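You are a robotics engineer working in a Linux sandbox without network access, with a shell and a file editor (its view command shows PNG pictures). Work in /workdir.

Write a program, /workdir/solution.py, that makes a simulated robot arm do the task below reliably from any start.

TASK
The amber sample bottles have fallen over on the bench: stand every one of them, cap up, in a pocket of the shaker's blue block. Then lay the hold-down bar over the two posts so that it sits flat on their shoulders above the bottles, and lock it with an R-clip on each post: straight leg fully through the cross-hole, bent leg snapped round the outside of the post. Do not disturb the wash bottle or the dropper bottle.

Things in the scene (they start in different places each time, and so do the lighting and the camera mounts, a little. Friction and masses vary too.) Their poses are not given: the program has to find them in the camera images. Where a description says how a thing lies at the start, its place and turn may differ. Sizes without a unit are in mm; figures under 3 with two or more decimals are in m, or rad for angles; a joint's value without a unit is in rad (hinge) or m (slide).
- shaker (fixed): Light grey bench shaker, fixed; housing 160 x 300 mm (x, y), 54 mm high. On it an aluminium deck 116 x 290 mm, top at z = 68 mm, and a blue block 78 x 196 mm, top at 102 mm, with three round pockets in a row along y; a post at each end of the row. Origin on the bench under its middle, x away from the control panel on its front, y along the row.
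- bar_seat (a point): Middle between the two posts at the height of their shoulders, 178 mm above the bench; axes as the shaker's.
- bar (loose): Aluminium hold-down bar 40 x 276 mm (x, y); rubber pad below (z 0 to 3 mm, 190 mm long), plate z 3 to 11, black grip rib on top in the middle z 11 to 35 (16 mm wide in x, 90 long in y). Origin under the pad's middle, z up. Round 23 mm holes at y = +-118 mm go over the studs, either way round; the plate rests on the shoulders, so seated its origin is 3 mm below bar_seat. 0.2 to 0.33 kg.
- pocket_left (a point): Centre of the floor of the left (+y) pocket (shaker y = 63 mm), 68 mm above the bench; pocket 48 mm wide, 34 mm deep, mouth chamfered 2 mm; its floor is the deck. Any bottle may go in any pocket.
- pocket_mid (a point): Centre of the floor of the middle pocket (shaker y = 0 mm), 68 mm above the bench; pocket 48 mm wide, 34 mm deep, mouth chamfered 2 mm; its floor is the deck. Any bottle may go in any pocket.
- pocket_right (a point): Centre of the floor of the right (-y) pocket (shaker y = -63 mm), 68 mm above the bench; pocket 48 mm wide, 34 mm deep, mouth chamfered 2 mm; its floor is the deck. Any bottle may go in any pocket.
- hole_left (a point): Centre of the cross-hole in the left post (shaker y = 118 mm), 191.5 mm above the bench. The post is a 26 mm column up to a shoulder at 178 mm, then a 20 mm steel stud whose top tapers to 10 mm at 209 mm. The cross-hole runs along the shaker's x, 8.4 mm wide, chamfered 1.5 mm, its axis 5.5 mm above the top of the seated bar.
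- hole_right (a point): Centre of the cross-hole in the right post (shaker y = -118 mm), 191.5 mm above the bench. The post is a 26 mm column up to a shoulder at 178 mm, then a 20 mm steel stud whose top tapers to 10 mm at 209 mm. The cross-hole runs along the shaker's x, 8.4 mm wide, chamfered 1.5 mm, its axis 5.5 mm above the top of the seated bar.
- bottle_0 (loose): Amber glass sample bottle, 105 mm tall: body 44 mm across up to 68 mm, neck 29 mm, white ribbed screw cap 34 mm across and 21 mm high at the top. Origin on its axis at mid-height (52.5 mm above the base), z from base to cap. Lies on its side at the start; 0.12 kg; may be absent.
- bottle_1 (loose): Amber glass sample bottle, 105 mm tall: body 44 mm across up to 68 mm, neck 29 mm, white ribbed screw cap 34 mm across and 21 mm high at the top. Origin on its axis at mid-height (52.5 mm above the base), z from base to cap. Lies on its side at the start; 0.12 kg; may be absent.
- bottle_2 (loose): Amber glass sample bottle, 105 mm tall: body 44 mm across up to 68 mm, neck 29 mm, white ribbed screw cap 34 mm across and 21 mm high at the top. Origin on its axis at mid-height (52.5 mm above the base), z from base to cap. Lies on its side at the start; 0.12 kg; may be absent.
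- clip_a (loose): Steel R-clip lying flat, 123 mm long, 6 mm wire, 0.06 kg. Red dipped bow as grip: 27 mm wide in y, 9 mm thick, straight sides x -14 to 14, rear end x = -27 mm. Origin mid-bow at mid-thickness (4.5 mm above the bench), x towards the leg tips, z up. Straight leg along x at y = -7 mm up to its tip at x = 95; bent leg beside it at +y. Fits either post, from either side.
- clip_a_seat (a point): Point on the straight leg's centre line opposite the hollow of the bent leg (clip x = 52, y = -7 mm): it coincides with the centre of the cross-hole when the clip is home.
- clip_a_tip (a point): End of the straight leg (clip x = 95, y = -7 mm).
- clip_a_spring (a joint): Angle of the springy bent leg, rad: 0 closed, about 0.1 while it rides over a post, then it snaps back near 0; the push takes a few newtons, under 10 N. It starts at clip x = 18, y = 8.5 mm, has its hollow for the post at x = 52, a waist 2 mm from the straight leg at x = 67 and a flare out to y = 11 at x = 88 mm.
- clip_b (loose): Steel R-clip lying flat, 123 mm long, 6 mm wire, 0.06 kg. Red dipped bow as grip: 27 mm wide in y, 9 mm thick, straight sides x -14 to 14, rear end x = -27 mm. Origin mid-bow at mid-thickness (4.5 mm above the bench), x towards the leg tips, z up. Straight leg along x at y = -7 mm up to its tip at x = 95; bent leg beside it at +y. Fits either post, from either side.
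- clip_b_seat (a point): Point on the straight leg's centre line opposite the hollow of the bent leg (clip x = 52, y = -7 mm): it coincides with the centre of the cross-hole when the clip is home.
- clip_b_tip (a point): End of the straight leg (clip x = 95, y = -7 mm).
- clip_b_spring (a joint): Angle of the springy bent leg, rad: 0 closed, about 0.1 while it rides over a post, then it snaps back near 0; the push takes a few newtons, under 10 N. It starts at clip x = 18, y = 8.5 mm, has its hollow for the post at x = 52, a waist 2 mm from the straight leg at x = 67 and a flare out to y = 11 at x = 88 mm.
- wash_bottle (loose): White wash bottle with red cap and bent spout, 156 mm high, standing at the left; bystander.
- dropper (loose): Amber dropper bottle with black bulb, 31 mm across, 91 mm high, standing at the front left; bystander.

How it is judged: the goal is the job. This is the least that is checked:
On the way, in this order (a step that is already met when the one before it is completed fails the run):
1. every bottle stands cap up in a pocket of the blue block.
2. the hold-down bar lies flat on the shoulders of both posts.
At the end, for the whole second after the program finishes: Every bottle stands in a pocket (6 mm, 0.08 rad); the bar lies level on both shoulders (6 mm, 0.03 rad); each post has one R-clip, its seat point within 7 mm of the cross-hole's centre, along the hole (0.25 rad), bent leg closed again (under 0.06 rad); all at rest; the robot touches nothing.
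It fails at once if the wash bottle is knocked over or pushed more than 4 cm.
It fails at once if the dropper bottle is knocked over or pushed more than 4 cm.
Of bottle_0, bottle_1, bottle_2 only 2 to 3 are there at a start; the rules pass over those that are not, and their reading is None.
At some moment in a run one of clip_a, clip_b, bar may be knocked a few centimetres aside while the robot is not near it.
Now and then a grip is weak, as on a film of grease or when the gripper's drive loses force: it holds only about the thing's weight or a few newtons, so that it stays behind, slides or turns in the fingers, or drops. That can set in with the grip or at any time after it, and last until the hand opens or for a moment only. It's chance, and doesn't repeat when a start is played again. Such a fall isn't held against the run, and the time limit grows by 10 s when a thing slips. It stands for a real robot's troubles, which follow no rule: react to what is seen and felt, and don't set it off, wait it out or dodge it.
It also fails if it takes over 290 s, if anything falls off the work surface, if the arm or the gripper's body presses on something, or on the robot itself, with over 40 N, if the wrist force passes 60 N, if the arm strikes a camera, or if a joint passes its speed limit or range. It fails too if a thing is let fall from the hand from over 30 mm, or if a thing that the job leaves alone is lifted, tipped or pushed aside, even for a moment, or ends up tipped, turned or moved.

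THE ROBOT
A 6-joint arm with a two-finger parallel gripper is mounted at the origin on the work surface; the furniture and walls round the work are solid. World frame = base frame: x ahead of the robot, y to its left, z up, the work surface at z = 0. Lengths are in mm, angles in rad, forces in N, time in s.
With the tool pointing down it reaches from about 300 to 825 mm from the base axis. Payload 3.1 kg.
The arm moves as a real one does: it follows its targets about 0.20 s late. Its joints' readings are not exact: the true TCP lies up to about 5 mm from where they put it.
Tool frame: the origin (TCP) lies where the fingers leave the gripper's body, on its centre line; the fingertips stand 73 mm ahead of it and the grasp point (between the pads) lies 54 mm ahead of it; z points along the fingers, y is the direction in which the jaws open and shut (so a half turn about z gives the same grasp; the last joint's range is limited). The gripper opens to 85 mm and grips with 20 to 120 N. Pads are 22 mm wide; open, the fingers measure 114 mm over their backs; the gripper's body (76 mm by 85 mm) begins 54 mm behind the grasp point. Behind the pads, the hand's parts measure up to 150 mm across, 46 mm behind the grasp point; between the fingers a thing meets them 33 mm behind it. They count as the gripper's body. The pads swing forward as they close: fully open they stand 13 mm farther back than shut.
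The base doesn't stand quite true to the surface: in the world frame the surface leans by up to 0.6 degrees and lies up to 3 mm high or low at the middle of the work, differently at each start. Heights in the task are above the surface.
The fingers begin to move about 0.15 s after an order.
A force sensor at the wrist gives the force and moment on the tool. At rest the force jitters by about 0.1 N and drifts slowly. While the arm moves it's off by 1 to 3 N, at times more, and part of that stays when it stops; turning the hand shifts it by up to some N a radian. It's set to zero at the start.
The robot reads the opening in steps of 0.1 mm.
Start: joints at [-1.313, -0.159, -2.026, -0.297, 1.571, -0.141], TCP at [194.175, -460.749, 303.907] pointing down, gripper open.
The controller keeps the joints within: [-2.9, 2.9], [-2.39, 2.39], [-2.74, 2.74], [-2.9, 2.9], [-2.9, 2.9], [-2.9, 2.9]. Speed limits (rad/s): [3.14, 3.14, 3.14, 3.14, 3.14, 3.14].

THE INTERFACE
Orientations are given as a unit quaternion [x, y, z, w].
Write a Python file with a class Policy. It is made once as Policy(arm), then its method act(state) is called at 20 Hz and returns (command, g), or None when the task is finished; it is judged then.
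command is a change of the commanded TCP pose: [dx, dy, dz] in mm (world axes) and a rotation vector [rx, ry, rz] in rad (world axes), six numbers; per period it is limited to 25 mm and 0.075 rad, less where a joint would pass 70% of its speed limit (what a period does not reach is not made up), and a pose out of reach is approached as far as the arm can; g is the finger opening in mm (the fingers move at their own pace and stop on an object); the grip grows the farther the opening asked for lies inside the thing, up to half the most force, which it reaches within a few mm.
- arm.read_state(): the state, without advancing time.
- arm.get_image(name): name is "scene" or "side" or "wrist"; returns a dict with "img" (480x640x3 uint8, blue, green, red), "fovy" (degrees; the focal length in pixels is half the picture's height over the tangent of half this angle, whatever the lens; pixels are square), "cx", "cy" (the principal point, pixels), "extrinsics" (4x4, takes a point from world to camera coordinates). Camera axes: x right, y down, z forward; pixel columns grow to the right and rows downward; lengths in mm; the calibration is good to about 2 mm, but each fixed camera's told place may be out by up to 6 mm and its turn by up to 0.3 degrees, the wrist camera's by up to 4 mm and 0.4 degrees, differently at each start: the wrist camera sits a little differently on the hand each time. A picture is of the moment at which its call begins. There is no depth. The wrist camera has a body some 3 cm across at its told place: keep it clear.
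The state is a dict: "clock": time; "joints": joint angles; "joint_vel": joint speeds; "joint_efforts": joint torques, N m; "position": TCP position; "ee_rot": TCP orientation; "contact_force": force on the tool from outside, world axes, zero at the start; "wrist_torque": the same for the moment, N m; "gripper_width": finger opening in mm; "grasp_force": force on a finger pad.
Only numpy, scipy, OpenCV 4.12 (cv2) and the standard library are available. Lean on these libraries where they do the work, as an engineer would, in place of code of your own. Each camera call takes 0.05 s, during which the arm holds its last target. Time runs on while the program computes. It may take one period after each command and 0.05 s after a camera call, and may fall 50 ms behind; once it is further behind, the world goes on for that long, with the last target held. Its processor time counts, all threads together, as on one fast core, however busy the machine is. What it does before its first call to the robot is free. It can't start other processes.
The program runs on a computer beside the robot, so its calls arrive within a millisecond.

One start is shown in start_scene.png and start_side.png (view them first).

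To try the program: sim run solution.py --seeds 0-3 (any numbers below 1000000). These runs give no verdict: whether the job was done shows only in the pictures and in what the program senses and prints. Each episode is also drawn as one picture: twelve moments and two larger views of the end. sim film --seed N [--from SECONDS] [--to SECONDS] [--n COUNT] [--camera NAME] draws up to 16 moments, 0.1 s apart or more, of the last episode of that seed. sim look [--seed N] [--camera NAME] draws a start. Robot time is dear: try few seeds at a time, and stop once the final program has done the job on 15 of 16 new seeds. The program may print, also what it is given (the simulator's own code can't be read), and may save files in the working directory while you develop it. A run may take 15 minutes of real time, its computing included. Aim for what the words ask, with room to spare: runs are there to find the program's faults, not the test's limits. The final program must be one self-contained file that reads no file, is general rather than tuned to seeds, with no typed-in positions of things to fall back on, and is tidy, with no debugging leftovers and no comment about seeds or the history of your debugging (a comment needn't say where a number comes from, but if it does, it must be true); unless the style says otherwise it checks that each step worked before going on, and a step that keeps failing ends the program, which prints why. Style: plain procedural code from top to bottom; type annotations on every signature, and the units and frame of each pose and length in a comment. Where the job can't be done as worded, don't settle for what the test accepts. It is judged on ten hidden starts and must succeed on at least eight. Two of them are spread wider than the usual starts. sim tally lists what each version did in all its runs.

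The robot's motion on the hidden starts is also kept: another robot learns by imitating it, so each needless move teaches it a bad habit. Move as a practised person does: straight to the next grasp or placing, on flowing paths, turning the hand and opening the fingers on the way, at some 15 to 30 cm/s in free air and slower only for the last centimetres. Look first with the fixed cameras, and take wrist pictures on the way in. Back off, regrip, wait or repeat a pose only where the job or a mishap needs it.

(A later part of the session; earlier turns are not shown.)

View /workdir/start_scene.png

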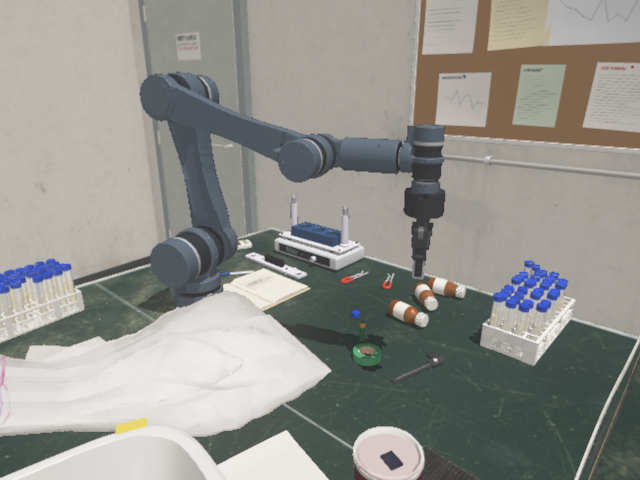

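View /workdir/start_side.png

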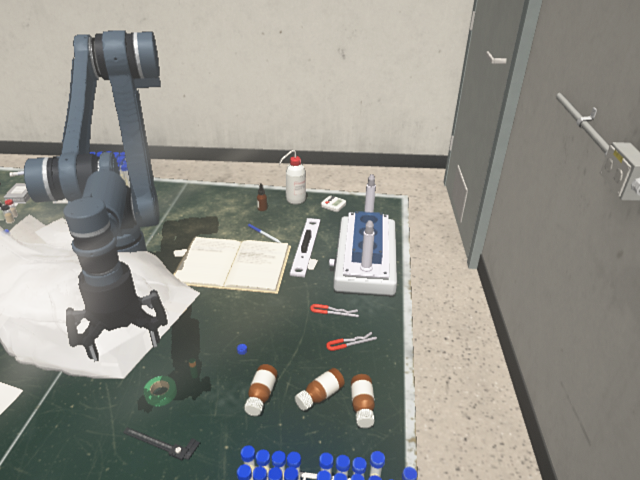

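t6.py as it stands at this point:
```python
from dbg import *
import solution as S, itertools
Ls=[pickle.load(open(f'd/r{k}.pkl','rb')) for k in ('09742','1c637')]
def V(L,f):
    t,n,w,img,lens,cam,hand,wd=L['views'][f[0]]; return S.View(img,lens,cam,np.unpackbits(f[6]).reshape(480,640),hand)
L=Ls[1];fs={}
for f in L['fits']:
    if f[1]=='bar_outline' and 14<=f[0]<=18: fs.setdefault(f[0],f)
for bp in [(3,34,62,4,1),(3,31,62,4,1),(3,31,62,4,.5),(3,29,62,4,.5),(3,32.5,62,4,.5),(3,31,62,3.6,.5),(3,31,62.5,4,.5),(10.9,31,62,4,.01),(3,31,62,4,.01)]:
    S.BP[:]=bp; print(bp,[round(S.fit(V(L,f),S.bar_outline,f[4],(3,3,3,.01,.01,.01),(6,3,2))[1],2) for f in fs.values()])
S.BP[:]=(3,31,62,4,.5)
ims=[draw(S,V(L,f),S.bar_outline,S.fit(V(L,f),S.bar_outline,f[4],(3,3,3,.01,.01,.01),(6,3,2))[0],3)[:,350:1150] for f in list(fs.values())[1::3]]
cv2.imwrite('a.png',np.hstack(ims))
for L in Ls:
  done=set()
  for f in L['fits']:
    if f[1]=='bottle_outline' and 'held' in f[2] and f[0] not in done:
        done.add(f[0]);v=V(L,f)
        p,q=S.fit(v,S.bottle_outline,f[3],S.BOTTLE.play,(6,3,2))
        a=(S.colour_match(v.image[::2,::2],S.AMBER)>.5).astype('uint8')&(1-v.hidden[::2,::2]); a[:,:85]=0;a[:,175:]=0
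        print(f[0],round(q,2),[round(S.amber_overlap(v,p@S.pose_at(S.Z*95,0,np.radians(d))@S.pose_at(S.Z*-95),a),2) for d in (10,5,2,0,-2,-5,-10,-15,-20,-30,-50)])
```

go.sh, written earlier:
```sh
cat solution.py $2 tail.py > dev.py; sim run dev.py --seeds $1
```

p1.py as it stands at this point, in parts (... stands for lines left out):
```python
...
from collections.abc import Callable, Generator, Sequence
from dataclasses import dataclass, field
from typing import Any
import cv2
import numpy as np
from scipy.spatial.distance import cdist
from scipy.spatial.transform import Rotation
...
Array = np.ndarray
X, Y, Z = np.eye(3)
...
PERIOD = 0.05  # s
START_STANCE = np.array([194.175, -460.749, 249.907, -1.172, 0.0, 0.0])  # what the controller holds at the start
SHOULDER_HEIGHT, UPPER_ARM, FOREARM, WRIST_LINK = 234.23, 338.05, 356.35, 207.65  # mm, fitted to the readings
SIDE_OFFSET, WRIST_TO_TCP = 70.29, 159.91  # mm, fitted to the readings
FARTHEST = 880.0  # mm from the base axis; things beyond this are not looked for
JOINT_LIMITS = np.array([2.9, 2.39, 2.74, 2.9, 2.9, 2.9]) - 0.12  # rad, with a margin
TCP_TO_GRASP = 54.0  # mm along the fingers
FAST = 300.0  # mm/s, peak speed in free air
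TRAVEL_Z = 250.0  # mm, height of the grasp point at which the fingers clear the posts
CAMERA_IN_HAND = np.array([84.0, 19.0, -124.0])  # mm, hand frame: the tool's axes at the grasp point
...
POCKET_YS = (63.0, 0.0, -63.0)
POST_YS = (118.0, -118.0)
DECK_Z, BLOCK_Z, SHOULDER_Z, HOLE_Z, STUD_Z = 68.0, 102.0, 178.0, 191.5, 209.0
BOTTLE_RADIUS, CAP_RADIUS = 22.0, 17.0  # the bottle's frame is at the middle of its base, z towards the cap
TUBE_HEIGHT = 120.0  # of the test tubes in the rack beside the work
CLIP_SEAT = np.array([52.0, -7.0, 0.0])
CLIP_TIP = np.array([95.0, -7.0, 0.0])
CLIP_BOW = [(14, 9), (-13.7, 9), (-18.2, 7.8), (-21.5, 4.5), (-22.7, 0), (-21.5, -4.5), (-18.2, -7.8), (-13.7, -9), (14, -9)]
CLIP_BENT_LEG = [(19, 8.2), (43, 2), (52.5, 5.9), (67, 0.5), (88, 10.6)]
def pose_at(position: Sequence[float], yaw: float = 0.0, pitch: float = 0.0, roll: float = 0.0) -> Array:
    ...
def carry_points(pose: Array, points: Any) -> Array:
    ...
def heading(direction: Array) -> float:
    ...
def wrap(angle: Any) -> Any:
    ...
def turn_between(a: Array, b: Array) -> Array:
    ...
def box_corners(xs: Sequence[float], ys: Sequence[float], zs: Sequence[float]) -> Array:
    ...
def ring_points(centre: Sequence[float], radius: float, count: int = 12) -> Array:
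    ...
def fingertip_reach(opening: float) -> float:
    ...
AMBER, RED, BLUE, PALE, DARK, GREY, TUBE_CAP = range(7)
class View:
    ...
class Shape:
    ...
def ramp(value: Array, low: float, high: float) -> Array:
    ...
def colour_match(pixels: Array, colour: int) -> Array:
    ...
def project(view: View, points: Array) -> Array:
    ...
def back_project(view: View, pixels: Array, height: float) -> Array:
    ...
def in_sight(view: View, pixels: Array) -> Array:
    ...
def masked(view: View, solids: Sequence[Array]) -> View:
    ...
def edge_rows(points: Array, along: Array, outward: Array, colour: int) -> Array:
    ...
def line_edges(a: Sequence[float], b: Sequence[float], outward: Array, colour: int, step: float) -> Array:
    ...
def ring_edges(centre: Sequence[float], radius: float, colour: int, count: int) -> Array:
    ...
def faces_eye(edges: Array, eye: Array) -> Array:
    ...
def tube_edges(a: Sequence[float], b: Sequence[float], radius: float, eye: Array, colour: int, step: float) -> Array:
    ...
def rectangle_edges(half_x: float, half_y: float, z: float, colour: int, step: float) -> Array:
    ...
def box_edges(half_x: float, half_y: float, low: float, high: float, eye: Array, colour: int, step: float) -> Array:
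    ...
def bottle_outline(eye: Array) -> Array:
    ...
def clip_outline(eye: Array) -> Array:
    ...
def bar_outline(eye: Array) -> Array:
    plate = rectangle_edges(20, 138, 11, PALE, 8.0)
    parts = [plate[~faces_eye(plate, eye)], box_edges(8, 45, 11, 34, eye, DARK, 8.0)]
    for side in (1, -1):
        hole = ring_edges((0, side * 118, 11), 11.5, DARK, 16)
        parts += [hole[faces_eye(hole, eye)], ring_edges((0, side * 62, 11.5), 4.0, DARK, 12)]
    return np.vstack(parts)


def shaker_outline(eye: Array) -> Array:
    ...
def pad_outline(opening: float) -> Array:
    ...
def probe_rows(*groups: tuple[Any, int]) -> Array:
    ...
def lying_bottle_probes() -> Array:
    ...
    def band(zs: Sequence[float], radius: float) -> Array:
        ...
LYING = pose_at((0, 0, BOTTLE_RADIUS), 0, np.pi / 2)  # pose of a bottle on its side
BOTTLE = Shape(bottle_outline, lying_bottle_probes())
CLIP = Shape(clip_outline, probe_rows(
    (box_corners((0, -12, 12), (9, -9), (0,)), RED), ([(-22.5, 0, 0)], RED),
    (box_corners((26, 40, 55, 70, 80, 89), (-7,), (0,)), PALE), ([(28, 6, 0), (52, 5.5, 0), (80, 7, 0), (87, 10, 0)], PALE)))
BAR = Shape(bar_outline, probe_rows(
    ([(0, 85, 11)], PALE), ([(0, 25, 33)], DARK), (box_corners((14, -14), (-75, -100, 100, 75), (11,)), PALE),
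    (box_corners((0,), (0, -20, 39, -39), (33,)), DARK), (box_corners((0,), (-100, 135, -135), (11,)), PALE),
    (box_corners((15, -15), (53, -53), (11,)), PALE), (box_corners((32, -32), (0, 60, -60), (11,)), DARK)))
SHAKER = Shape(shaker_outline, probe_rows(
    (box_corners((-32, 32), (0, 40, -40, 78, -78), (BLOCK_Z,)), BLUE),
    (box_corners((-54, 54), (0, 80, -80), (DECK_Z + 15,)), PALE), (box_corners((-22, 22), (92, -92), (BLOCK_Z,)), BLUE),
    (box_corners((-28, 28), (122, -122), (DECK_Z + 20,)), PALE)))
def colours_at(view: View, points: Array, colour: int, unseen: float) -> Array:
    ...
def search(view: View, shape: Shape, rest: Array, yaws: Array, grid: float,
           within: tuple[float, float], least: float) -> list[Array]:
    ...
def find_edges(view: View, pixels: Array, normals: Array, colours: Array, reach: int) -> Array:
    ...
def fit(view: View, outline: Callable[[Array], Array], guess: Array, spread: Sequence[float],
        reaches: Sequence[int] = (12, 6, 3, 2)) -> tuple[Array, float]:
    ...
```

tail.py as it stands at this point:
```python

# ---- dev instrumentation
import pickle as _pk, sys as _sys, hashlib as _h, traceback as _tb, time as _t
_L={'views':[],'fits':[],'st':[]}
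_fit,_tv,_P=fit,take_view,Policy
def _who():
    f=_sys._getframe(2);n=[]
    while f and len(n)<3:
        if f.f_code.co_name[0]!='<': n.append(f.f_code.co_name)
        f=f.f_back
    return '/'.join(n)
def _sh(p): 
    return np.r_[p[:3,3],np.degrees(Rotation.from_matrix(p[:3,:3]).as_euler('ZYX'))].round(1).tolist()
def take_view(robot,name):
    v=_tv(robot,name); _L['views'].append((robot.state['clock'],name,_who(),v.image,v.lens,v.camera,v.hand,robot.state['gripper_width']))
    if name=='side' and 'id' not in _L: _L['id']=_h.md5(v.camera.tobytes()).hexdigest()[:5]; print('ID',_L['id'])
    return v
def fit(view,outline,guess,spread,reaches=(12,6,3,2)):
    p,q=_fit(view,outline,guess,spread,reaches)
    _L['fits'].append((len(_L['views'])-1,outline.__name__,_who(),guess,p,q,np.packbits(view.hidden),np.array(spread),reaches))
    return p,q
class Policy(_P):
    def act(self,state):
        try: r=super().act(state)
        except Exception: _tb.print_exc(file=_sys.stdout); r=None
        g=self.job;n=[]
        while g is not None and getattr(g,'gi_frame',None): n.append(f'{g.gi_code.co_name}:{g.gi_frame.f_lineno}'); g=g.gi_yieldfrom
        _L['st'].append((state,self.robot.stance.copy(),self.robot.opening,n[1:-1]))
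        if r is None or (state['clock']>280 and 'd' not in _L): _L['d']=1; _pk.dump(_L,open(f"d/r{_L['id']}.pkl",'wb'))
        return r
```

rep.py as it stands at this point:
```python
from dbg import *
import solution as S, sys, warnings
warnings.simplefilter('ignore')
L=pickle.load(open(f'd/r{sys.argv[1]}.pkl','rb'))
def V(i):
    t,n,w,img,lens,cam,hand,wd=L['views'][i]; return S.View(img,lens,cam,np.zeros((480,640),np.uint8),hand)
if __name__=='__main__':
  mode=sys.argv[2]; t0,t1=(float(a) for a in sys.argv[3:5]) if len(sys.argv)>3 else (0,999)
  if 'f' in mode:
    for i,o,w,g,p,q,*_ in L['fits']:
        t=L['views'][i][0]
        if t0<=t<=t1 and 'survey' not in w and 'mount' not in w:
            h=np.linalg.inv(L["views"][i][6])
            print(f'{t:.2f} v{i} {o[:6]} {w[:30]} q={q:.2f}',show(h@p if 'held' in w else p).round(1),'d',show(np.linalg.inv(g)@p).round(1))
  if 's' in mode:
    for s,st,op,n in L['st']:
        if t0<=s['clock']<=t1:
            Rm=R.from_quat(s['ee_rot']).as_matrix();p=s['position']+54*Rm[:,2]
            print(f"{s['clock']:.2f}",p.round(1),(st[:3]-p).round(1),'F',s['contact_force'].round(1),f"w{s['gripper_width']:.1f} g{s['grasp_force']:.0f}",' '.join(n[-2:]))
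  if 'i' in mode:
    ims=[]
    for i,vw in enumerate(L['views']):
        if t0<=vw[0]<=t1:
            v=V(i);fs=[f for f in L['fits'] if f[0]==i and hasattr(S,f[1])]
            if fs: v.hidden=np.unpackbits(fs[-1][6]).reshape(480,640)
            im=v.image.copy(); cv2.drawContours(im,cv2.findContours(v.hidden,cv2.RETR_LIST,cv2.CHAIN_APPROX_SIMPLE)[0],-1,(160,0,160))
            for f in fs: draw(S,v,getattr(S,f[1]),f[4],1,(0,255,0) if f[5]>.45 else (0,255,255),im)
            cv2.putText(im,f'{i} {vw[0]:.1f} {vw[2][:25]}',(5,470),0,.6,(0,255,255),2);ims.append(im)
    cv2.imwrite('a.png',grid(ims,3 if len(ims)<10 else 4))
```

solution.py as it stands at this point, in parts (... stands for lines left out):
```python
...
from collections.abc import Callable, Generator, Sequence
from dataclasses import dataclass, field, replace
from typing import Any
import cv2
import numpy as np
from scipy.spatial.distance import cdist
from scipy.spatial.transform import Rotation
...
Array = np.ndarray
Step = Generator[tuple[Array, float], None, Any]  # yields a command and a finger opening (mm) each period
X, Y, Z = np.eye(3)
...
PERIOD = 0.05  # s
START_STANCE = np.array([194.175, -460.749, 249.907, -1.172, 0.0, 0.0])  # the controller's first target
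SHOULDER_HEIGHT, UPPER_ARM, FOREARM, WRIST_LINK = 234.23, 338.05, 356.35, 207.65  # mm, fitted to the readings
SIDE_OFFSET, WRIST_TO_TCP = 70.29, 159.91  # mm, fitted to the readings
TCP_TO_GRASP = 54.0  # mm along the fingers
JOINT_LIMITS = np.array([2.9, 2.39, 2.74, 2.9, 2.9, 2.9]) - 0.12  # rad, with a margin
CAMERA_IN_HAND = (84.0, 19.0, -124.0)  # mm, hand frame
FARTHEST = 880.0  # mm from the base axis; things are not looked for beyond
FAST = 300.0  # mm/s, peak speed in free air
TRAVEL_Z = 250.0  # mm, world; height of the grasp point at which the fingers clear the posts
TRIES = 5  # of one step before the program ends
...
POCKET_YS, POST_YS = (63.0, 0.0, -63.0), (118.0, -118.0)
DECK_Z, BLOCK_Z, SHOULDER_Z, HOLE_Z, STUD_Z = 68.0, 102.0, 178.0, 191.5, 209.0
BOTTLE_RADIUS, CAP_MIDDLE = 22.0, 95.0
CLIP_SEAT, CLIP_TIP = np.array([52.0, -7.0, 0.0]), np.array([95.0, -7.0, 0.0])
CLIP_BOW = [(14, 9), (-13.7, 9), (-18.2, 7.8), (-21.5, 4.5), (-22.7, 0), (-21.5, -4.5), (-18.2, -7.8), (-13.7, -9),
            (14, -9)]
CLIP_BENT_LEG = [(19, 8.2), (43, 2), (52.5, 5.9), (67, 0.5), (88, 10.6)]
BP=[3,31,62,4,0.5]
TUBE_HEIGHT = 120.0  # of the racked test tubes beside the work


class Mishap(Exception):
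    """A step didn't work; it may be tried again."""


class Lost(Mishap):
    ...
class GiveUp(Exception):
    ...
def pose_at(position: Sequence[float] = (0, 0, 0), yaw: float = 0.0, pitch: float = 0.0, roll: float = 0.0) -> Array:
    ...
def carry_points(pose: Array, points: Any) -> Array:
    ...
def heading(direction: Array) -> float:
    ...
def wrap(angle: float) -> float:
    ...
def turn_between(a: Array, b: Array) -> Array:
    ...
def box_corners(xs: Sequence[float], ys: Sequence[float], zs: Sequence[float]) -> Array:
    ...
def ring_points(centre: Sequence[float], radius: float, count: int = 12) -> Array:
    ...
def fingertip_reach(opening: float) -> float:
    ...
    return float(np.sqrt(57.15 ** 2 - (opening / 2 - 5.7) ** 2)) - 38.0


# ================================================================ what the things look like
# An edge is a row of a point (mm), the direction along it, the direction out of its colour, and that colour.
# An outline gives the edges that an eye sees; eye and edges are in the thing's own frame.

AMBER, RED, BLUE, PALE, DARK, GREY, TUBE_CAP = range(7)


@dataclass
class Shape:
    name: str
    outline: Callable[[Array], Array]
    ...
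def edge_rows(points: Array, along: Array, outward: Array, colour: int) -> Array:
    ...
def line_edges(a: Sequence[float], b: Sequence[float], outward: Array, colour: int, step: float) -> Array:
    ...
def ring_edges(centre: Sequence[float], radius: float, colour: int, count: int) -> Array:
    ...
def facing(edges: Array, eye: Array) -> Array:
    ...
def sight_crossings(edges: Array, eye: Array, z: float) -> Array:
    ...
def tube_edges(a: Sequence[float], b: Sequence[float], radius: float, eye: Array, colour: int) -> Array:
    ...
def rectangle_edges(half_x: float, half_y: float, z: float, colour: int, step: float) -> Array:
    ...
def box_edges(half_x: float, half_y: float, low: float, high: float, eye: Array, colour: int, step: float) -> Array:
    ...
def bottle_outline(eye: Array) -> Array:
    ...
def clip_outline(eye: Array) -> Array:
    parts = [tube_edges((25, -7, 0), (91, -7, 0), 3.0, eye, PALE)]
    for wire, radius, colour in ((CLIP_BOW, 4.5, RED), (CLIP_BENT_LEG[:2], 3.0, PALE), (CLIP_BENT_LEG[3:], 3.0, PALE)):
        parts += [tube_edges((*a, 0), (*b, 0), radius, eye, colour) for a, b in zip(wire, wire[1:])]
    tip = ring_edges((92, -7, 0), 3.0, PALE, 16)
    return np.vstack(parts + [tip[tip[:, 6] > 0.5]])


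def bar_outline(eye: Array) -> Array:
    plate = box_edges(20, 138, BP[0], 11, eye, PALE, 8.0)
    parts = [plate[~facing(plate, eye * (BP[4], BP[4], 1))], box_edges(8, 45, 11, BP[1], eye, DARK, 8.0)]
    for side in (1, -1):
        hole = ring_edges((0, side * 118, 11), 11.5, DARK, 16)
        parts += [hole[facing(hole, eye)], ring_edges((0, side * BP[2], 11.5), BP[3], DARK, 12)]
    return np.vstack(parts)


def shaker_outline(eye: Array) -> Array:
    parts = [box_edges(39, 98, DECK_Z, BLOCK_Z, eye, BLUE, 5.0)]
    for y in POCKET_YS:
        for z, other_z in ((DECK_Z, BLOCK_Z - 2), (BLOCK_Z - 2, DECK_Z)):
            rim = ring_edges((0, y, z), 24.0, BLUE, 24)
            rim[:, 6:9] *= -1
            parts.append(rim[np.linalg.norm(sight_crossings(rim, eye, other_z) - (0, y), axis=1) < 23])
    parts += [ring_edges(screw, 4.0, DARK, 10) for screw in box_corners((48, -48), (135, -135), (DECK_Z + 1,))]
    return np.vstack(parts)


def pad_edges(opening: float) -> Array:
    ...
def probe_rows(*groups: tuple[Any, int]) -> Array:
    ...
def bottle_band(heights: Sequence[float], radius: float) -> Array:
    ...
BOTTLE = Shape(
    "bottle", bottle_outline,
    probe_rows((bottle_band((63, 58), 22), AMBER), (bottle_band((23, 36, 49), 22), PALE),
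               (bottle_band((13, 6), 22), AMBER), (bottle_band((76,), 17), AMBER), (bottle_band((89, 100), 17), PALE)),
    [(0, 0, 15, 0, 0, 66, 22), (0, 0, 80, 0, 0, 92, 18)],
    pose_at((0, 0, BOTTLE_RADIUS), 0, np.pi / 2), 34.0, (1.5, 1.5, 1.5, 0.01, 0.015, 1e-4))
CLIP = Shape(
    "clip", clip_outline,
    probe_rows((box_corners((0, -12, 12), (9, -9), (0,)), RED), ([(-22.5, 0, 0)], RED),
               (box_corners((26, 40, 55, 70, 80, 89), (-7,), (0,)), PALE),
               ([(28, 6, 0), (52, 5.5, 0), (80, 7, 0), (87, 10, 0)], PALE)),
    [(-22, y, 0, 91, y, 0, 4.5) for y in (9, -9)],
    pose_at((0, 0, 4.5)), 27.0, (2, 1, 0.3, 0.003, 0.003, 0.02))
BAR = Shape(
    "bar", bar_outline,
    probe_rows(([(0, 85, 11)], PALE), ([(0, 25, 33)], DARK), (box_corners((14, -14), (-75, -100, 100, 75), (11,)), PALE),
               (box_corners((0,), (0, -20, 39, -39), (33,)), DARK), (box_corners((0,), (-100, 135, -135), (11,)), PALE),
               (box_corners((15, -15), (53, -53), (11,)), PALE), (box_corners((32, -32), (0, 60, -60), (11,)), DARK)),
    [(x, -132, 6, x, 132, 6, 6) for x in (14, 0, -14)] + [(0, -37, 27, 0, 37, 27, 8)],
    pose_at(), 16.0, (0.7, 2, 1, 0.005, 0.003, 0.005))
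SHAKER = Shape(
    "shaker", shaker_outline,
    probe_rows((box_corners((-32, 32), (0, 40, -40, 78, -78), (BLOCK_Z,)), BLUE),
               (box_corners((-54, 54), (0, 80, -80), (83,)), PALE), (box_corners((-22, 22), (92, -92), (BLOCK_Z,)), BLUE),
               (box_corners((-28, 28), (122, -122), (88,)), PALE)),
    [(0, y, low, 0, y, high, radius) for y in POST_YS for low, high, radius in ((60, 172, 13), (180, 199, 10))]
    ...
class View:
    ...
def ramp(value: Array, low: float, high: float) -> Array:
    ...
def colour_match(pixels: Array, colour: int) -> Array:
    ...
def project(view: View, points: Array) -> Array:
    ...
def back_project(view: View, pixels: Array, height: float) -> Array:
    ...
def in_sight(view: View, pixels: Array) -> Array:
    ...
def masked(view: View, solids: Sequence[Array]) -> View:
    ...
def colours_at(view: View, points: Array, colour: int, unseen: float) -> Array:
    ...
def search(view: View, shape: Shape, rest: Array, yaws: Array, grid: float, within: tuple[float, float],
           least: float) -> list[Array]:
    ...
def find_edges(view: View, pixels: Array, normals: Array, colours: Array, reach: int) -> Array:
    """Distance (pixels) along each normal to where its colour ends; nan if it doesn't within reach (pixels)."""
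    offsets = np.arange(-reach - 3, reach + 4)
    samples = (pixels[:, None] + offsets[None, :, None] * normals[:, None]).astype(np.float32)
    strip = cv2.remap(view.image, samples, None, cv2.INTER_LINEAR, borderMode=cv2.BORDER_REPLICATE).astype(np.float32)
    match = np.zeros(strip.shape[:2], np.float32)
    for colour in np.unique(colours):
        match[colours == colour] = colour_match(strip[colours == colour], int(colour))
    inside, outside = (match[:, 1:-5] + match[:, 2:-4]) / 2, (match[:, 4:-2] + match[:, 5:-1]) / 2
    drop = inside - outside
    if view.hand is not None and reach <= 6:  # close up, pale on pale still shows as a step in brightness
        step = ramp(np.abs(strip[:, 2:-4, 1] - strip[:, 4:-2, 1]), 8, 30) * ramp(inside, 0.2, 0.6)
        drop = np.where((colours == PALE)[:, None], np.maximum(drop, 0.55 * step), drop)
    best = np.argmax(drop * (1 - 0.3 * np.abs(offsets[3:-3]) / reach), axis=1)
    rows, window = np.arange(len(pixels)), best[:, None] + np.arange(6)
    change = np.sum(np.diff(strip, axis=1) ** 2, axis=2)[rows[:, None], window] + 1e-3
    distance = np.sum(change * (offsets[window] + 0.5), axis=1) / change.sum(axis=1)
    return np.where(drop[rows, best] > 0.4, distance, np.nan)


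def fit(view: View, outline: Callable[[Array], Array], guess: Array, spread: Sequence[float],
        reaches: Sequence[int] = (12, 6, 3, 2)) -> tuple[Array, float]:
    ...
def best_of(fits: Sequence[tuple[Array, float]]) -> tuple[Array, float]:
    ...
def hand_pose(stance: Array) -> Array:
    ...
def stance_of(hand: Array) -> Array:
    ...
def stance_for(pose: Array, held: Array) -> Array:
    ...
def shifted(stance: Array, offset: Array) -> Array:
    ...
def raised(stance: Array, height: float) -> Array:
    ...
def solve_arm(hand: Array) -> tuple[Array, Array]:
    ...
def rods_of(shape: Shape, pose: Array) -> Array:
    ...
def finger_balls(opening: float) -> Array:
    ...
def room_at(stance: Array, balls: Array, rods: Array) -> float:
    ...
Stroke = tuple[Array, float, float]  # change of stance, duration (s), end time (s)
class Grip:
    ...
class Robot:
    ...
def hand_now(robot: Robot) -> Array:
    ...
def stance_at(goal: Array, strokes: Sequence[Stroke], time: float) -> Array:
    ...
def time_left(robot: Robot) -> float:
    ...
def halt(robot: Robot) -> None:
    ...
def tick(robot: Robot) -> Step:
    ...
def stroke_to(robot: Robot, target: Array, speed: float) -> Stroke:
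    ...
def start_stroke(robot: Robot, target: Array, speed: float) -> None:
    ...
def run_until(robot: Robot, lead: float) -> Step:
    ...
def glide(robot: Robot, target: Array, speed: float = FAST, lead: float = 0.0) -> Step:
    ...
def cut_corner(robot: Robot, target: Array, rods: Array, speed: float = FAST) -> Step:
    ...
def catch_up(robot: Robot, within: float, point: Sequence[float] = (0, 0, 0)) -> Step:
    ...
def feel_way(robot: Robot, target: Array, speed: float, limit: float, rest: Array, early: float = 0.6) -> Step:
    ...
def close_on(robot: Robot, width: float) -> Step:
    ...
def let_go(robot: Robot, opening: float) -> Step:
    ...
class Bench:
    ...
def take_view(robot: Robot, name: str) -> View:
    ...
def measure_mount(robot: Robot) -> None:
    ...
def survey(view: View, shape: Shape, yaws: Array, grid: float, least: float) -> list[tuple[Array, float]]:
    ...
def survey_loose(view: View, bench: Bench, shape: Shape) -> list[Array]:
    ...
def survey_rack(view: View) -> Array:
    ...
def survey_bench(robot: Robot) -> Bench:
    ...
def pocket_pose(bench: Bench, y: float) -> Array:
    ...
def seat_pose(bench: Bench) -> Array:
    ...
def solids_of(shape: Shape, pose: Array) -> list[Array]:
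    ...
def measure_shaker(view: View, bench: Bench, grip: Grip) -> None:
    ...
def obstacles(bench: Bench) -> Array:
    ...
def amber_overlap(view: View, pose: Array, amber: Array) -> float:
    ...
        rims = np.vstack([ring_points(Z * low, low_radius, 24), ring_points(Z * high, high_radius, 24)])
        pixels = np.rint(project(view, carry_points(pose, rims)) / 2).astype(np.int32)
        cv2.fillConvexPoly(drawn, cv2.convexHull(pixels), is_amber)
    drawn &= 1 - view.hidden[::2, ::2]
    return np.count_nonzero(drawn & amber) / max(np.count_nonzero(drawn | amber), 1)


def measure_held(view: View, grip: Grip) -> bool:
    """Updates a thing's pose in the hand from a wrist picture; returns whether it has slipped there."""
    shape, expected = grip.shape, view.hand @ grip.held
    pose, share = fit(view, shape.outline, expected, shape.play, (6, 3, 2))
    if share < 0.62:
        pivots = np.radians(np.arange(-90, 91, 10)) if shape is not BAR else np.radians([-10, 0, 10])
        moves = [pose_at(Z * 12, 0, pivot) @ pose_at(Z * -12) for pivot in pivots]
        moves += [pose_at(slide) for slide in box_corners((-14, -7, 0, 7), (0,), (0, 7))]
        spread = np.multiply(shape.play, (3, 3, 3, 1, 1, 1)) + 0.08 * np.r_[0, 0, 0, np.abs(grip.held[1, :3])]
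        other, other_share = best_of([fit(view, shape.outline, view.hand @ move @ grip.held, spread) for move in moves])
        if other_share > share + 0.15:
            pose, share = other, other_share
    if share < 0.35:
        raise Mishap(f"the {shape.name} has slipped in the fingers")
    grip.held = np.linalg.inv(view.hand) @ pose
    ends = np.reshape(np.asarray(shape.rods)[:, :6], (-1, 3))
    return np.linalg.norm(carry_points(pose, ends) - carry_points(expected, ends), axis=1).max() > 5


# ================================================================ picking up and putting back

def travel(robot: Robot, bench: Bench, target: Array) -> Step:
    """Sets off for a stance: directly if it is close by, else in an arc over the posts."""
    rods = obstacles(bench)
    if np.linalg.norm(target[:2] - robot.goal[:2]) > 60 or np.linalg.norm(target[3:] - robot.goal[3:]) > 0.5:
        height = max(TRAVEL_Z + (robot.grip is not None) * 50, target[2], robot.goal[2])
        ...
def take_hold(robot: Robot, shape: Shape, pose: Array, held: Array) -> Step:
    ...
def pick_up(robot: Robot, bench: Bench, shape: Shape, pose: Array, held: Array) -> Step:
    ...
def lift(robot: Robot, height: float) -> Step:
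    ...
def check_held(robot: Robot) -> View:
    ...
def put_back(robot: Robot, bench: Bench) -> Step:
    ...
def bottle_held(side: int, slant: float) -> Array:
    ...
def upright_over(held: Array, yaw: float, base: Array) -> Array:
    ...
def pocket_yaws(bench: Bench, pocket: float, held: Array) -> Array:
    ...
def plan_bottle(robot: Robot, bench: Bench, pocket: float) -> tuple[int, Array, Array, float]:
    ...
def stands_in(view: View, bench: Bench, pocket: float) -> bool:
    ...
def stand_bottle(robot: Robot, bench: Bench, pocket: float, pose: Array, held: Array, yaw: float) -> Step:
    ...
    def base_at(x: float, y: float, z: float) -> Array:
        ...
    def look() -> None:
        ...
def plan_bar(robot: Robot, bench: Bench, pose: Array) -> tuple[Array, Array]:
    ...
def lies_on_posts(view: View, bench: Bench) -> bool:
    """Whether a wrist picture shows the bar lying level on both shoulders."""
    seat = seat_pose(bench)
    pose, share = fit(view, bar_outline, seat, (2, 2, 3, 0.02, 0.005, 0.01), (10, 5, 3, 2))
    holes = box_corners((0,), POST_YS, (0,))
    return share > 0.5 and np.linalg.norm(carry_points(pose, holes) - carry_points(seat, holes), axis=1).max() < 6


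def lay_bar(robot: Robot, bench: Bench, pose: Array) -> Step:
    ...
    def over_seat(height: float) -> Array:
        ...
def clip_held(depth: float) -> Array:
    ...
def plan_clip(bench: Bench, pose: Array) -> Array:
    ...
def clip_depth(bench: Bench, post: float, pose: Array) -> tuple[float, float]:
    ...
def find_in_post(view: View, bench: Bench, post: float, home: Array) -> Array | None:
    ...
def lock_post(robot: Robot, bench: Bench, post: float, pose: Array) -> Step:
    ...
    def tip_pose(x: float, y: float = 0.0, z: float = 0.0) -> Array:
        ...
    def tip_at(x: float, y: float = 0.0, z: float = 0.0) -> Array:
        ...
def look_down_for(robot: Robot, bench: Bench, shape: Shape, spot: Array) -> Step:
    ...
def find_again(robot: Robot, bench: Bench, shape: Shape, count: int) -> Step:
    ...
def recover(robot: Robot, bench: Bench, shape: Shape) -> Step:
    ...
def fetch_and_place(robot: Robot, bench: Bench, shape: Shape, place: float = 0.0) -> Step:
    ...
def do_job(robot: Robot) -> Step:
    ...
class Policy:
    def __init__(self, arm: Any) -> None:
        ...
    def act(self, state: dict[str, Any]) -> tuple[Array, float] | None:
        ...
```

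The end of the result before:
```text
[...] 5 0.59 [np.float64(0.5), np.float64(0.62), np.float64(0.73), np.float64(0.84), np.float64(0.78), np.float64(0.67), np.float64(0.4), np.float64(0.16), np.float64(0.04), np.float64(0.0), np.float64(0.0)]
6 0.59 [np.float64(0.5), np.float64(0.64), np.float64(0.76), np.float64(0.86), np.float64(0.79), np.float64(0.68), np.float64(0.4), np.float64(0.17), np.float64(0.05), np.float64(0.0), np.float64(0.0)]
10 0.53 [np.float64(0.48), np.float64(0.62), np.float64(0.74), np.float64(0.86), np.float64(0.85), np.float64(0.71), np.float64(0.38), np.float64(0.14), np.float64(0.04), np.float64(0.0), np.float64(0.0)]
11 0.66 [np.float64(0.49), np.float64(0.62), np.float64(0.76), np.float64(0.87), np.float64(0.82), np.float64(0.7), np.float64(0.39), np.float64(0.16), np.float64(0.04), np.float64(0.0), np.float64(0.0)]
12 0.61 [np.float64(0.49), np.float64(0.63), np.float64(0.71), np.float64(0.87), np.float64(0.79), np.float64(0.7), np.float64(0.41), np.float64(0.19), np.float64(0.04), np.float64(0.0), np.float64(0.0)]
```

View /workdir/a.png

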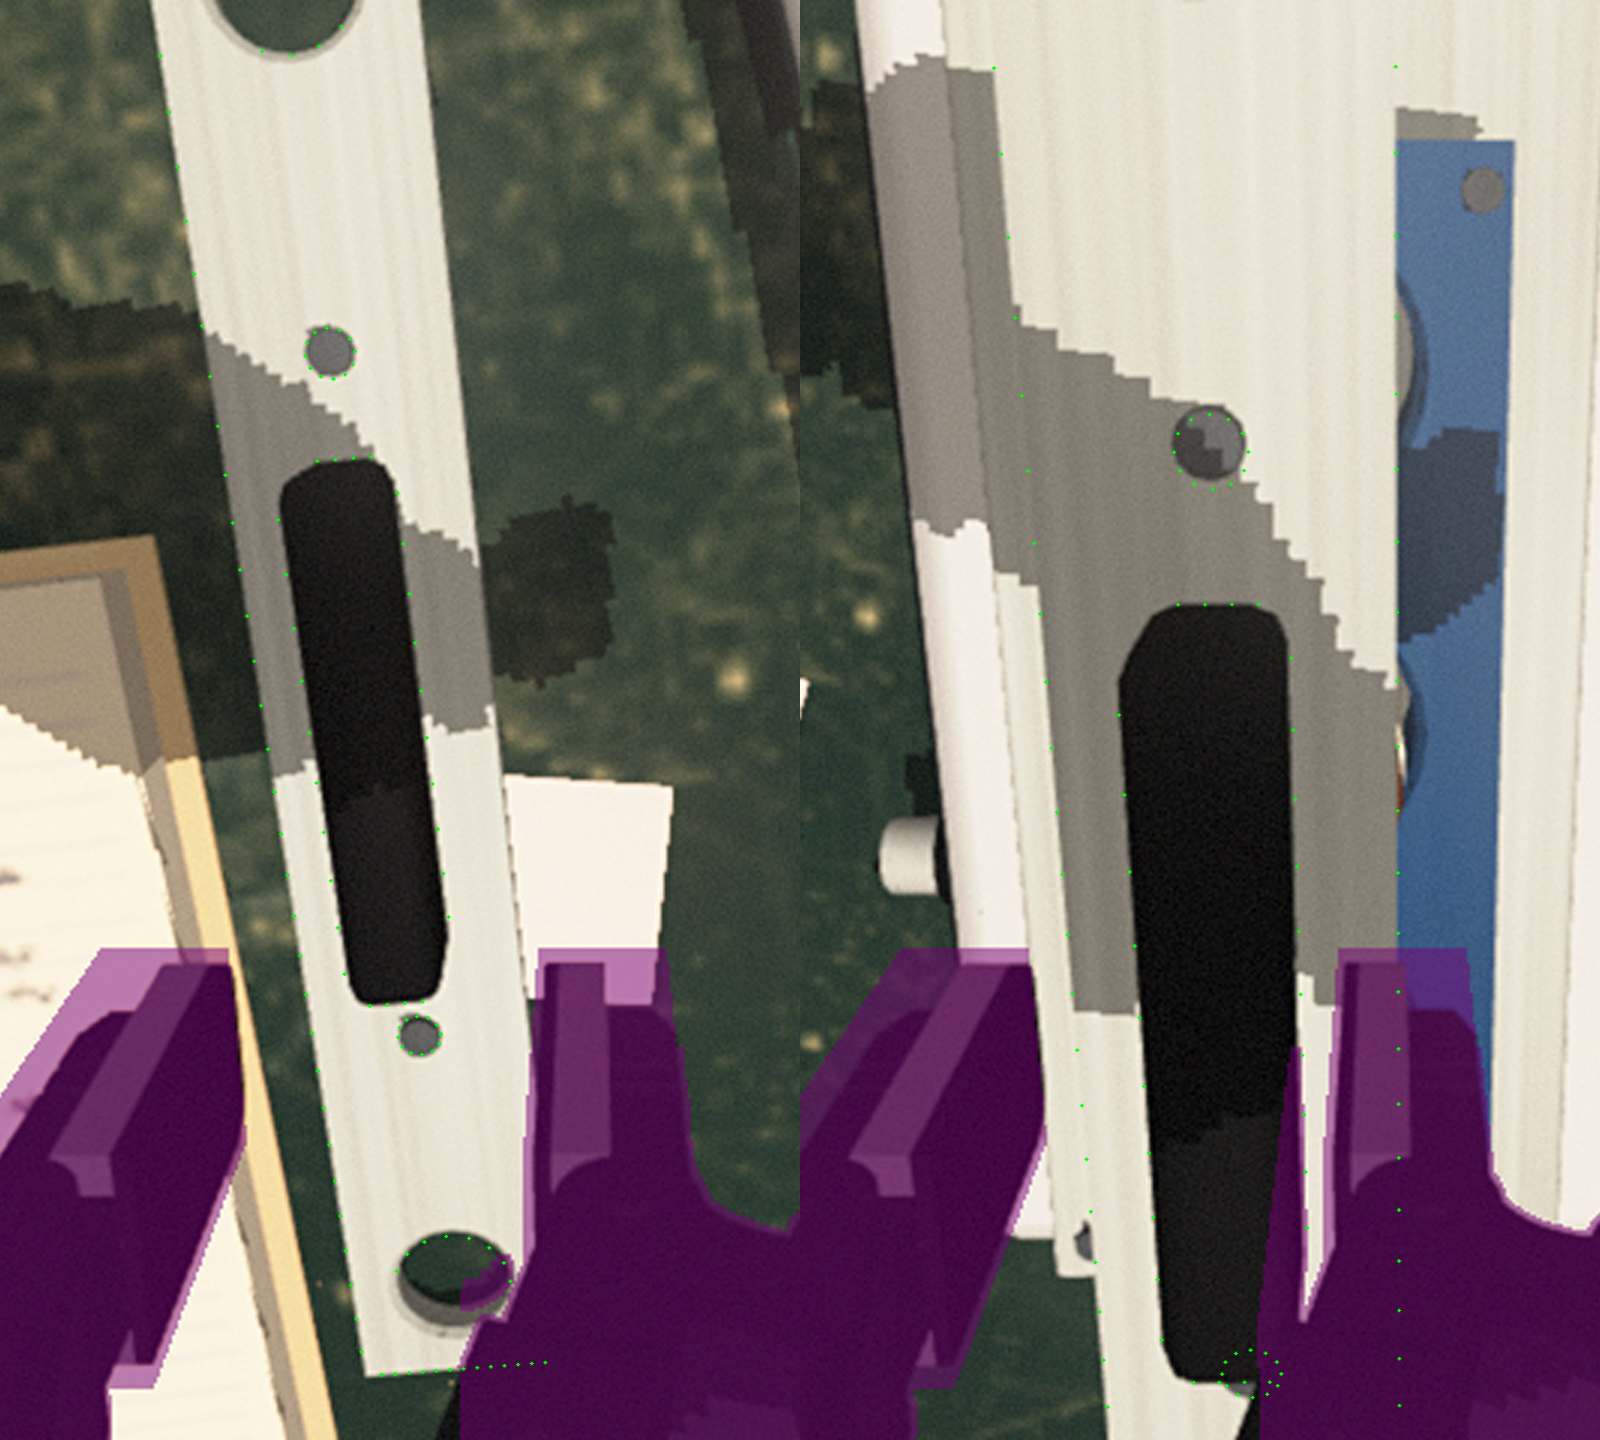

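```bash
cd /workdir; python3 - <<'E'
s=open('solution.py').read()
a=s.index('def bar_outline'); b=s.index('def shaker_outline')
s=s[:a]+'''def bar_outline(eye: Array) -> Array:
    plate = box_edges(20, 138, 3, 11, eye, PALE, 8.0)
    rib = rectangle_edges(8, 45, BP[0], DARK, 4.0)
    sight = eye - (rib[:, :3] - BP[1] * rib[:, 6:9] + (35 - BP[1] - BP[0]) * Z)
    slope = np.arctan2(-np.sum(sight * rib[:, 6:9], axis=1), sight[:, 2])[:, None]
    rounded = eye - sight + BP[1] * (np.cos(slope) * rib[:, 6:9] + np.sin(slope) * Z)
    rib[:, :3] = np.where(slope > 0, rounded, rib[:, :3])
    parts = [plate[~facing(plate, eye * (0.5, 0.5, 1))], rib]
    for side in (1, -1):
        hole = ring_edges((0, side * 118, 11), 11.5, SPOT, 16)
        parts += [hole[facing(hole, eye)], ring_edges((0, side * BP[2], 11.5), BP[3], SPOT, 12)]
    return np.vstack(parts)


'''+s[b:]
s=s.replace("ring_edges(screw, 4.0, DARK, 10)","ring_edges(screw, 4.0, SPOT, 10)")
s=s.replace("AMBER, RED, BLUE, PALE, DARK, GREY, TUBE_CAP = range(7)","AMBER, RED, BLUE, PALE, DARK, GREY, TUBE_CAP, SPOT = range(8)  # a spot is merely darker than what is round it")
s=s.replace('''    for colour in np.unique(colours):
        match[colours == colour] = colour_match(strip[colours == colour], int(colour))
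''','''    for colour in np.unique(colours):
        own = strip[colours == colour]
        match[colours == colour] = -2 * np.log(own[..., 1] + 40) if colour == SPOT else colour_match(own, int(colour))
''').replace("    drop = inside - outside\n","    drop = np.minimum(inside - outside, 1.0)\n")
open('solution.py','w').write(s)
E
sed -i '/^for bp in/,$d' t6.py; cat >> t6.py <<'E'
for bp in [(a,r,y,3.9) for a in (11,14) for r in (3,4,5) for y in (62,62.5)]:
    S.BP[:]=bp; o=[S.fit(V(L,f),S.bar_outline,f[4],(3,3,3,.01,.01,.01),(6,3,2)) for f in fs.values()];print(bp,[round(q,2) for p,q in o],[round(float(p[2,3]),1) for p,q in o])
E
python3 t6.py
```

```text
(11, 3, 62, 3.9) [0.8, 0.76, 0.68, 0.68, 0.67] [-3.2, -3.8, 24.8, 211.7, 169.3]
(11, 3, 62.5, 3.9) [0.81, 0.75, 0.75, 0.71, 0.73] [-3.8, -4.7, 24.8, 211.8, 168.5]
(11, 4, 62, 3.9) [0.96, 0.95, 0.68, 0.68, 0.72] [-3.1, -3.4, 24.8, 211.7, 169.1]
(11, 4, 62.5, 3.9) [0.97, 0.95, 0.76, 0.76, 0.75] [-3.6, -4.0, 24.9, 211.8, 169.2]
(11, 5, 62, 3.9) [0.96, 0.95, 0.74, 0.73, 0.7] [-2.8, -2.9, 25.0, 211.8, 169.8]
(11, 5, 62.5, 3.9) [0.96, 0.93, 0.81, 0.84, 0.76] [-3.2, -3.3, 25.1, 211.8, 169.9]
(14, 3, 62, 3.9) [0.82, 0.89, 0.79, 0.78, 0.77] [-3.0, -3.0, 25.0, 211.8, 169.5]
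(14, 3, 62.5, 3.9) [0.85, 0.95, 0.81, 0.78, 0.77] [-3.7, -3.8, 24.8, 211.7, 169.2]
(14, 4, 62, 3.9) [0.98, 0.95, 0.92, 0.92, 0.77] [-3.1, -3.2, 24.9, 211.7, 170.1]
(14, 4, 62.5, 3.9) [0.98, 0.97, 0.89, 0.87, 0.76] [-3.6, -3.5, 24.7, 211.5, 169.9]
(14, 5, 62, 3.9) [0.97, 0.95, 0.94, 0.92, 0.8] [-2.8, -2.7, 24.9, 211.7, 170.7]
(14, 5, 62.5, 3.9) [0.97, 0.95, 0.9, 0.9, 0.78] [-3.2, -2.9, 24.8, 211.6, 170.5]
```

```bash
cd /workdir; python3 - <<'E'
s=open('solution.py').read()
a=s.index('    rib = rectangle_edges(8, 45'); b=s.index('    parts = [plate[~facing')
s=s[:a]+'''    rounding = 4.5  # mm, of the rib's edges
    rib = box_edges(8, 45, 11 + rounding, 35 - rounding, eye, DARK, 4.0)
    sight = eye - rib[:, :3] + rounding * rib[:, 6:9]
    slope = np.arctan2(-np.sum(sight * rib[:, 6:9], axis=1), sight[:, 2])[:, None]
    rib[:, :3] = eye - sight + rounding * (np.cos(slope) * rib[:, 6:9] + np.sin(slope) * Z)
'''+s[b:]
s=s.replace("side * BP[2], 11.5), BP[3],","side * 62, 11.5), 4.0,").replace("BP=[3,31,62,4,0.5]\n","")
a=s.index('def measure_held'); b=s.index('# ================================================================ picking')
s=s[:a]+'''def find_held_bottle(view: View, expected: Array) -> tuple[Array, float]:
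    """Pose of the bottle in the hand, near an expected pose, and how well (0..1) the picture agrees with it.

    The cap's edges give its place; how far it has turned between the pads shows in the amber beside the cap."""
    between = masked(replace(view, hidden=0 * view.hidden),
                     [carry_points(view.hand, box_corners((-90, 90), (-23, 23), (-20, 100)))]).hidden
    amber = (colour_match(view.image[::2, ::2], AMBER) > 0.5) & (between & (1 - view.hidden))[::2, ::2]

    def turned(pose: Array, degrees: Sequence[float]) -> tuple[Array, float]:
        poses = [pose @ pose_at(Z * CAP_MIDDLE, 0, pivot) @ pose_at(Z * -CAP_MIDDLE) for pivot in np.radians(degrees)]
        return best_of([(other, amber_overlap(view, other, amber) + 0.04 * (turn == 0))
                        for other, turn in zip(poses, degrees)])

    pose, overlap = turned(fit(view, bottle_outline, expected, BOTTLE.play, (8, 4, 2))[0], (0, 3, -3, 6, -6))
    if overlap < 0.6:
        for slide in (0, 6, 12):
            other = turned(expected @ pose_at(Z * -slide), range(-100, 101, 8))[0]
            for _ in range(2):
                other = fit(view, bottle_outline, other, (3, 1, 3, 0.01, 0.03, 1e-4), (16, 8, 4, 2))[0]
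                other, other_overlap = turned(other, range(-6, 7, 2))
            if other_overlap > overlap + 0.08:
                pose, overlap = other, other_overlap
    return pose, overlap


def find_held(view: View, shape: Shape, expected: Array) -> tuple[Array, float]:
    """Pose of the clip or the bar in the hand, near an expected pose, and the share of its edges that match."""
    pose, share = fit(view, shape.outline, expected, shape.play, (6, 3, 2))
    if share < 0.6:
        held = np.linalg.inv(view.hand) @ expected
        moves = [pose_at(Z * 14, 0, pivot) @ pose_at(Z * -14) for pivot in np.radians(np.arange(-88, 89, 8))]
        moves += [pose_at(slide) for slide in box_corners((-14, -7, 0, 7), (0,), (0, 7))]
        spread = np.multiply(shape.play, (3, 3, 3, 1, 1, 1)) + np.r_[0, 0, 0, 0.08 * np.abs(held[1, :3])]
        other, other_share = best_of([fit(view, shape.outline, view.hand @ move @ held, spread) for move in moves])
        if other_share > share + 0.15:
            pose, share = other, other_share
    return pose, share


def measure_held(view: View, grip: Grip) -> bool:
    """Updates a thing's pose in the hand from a wrist picture; returns whether it has moved much there."""
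    shape, expected = grip.shape, view.hand @ grip.held
    pose, agreement = find_held_bottle(view, expected) if shape is BOTTLE else find_held(view, shape, expected)
    if agreement < 0.38:
        raise Mishap(f"the {shape.name} has slipped in the fingers")
    grip.held = np.linalg.inv(view.hand) @ pose
    ends = np.reshape(np.asarray(shape.rods)[:, :6], (-1, 3))
    return np.linalg.norm(carry_points(pose, ends) - carry_points(expected, ends), axis=1).max() > 7


'''+s[b:]
s=s.replace("return share > 0.5 and np.linalg.norm(carry_points(pose, holes)","return share > 0.4 and np.linalg.norm(carry_points(pose, holes)")
open('solution.py','w').write(s)
t=open('tail.py').read()
t=t.replace("class Policy(_P):","""_mh,_fhb=measure_held,find_held_bottle
def find_held_bottle(view,expected):
    p,q=_fhb(view,expected); _L['fits'].append((len(_L['views'])-1,'bottle_outline','OVERLAP held',expected,p,q,np.packbits(view.hidden),None,None)); return p,q
_ob=obstacles
def obstacles(bench):
    r=_ob(bench)
    if _sys._getframe(1).f_code.co_name not in ('pocket_yaws','plan_bottle'): _L.setdefault('rods',[]).append((len(_L['st']),r))
    return r
class Policy(_P):""").replace("self.robot.opening,n[1:-1]))","self.robot.opening,n[2:-1])); _L.setdefault('grip',[]).append(self.robot.grip and (self.robot.grip.shape.name,self.robot.grip.held))")
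open('tail.py','w').write(t)
t=open('rep.py').read()
t=t.replace("  if 's' in mode:","""  if 'c' in mode:
    out=[]
    for k,(s,st,op,n) in enumerate(L['st']):
        rods=[r for j,r in L['rods'] if j<=k]
        if not rods: continue
        H=np.eye(4);H[:3,:3]=R.from_quat(s['ee_rot']).as_matrix();H[:3,3]=s['position']+54*H[:3,2]
        b=S.finger_balls(s['gripper_width']);g=L['grip'][k]
        if g and not any('feel' in x or 'let_go' in x for x in n):
            ld=S.rods_of(getattr(S,g[0].upper()),g[1]); b=np.vstack([b,np.linspace(ld[:,[0,1,2,6]],ld[:,3:],14).reshape(-1,4)])
        out.append((n[-3:][0].split(':')[0] if n else '',S.room_at(S.stance_of(H),b,rods[-1]),s['clock'],n))
    import itertools
    for key,g in itertools.groupby(out,key=lambda o:o[1]<9):
        if key: g=list(g);m=min(g,key=lambda o:o[1]);print(f'{g[0][2]:.1f}-{g[-1][2]:.1f} room {m[1]:.0f} at {m[2]:.1f}',m[3])
  if 's' in mode:""")
open('rep.py','w').write(t)
E
bash go.sh 0-1
```

```text
seed 0: ran (65.95 s, 0.1 s of it while the program computed)
  peaks (forces smoothed over 0.04 s; joint_speed as a share of its limit): {'wrist_N': 9.75, 'joint_speed': 0.61}
  printed:
    ID 09742
    At 13.2 s the bottle has slipped in the fingers.
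    At 29.4 s the bottle caught on the pocket's mouth.
    Done: the bottles stand in the block and the bar is locked on both posts.
seed 1: ran (43.41 s, 0.16 s of it while the program computed)
  peaks (forces smoothed over 0.04 s; joint_speed as a share of its limit): {'wrist_N': 8.7, 'joint_speed': 0.58}
  printed:
    ID 1c637
    Done: the bottles stand in the block and the bar is locked on both posts.
seed 0 drawn, picture: /workdir/pics/film_20_0.png
seed 1 drawn, picture: /workdir/pics/film_20_1.png
2 run
```

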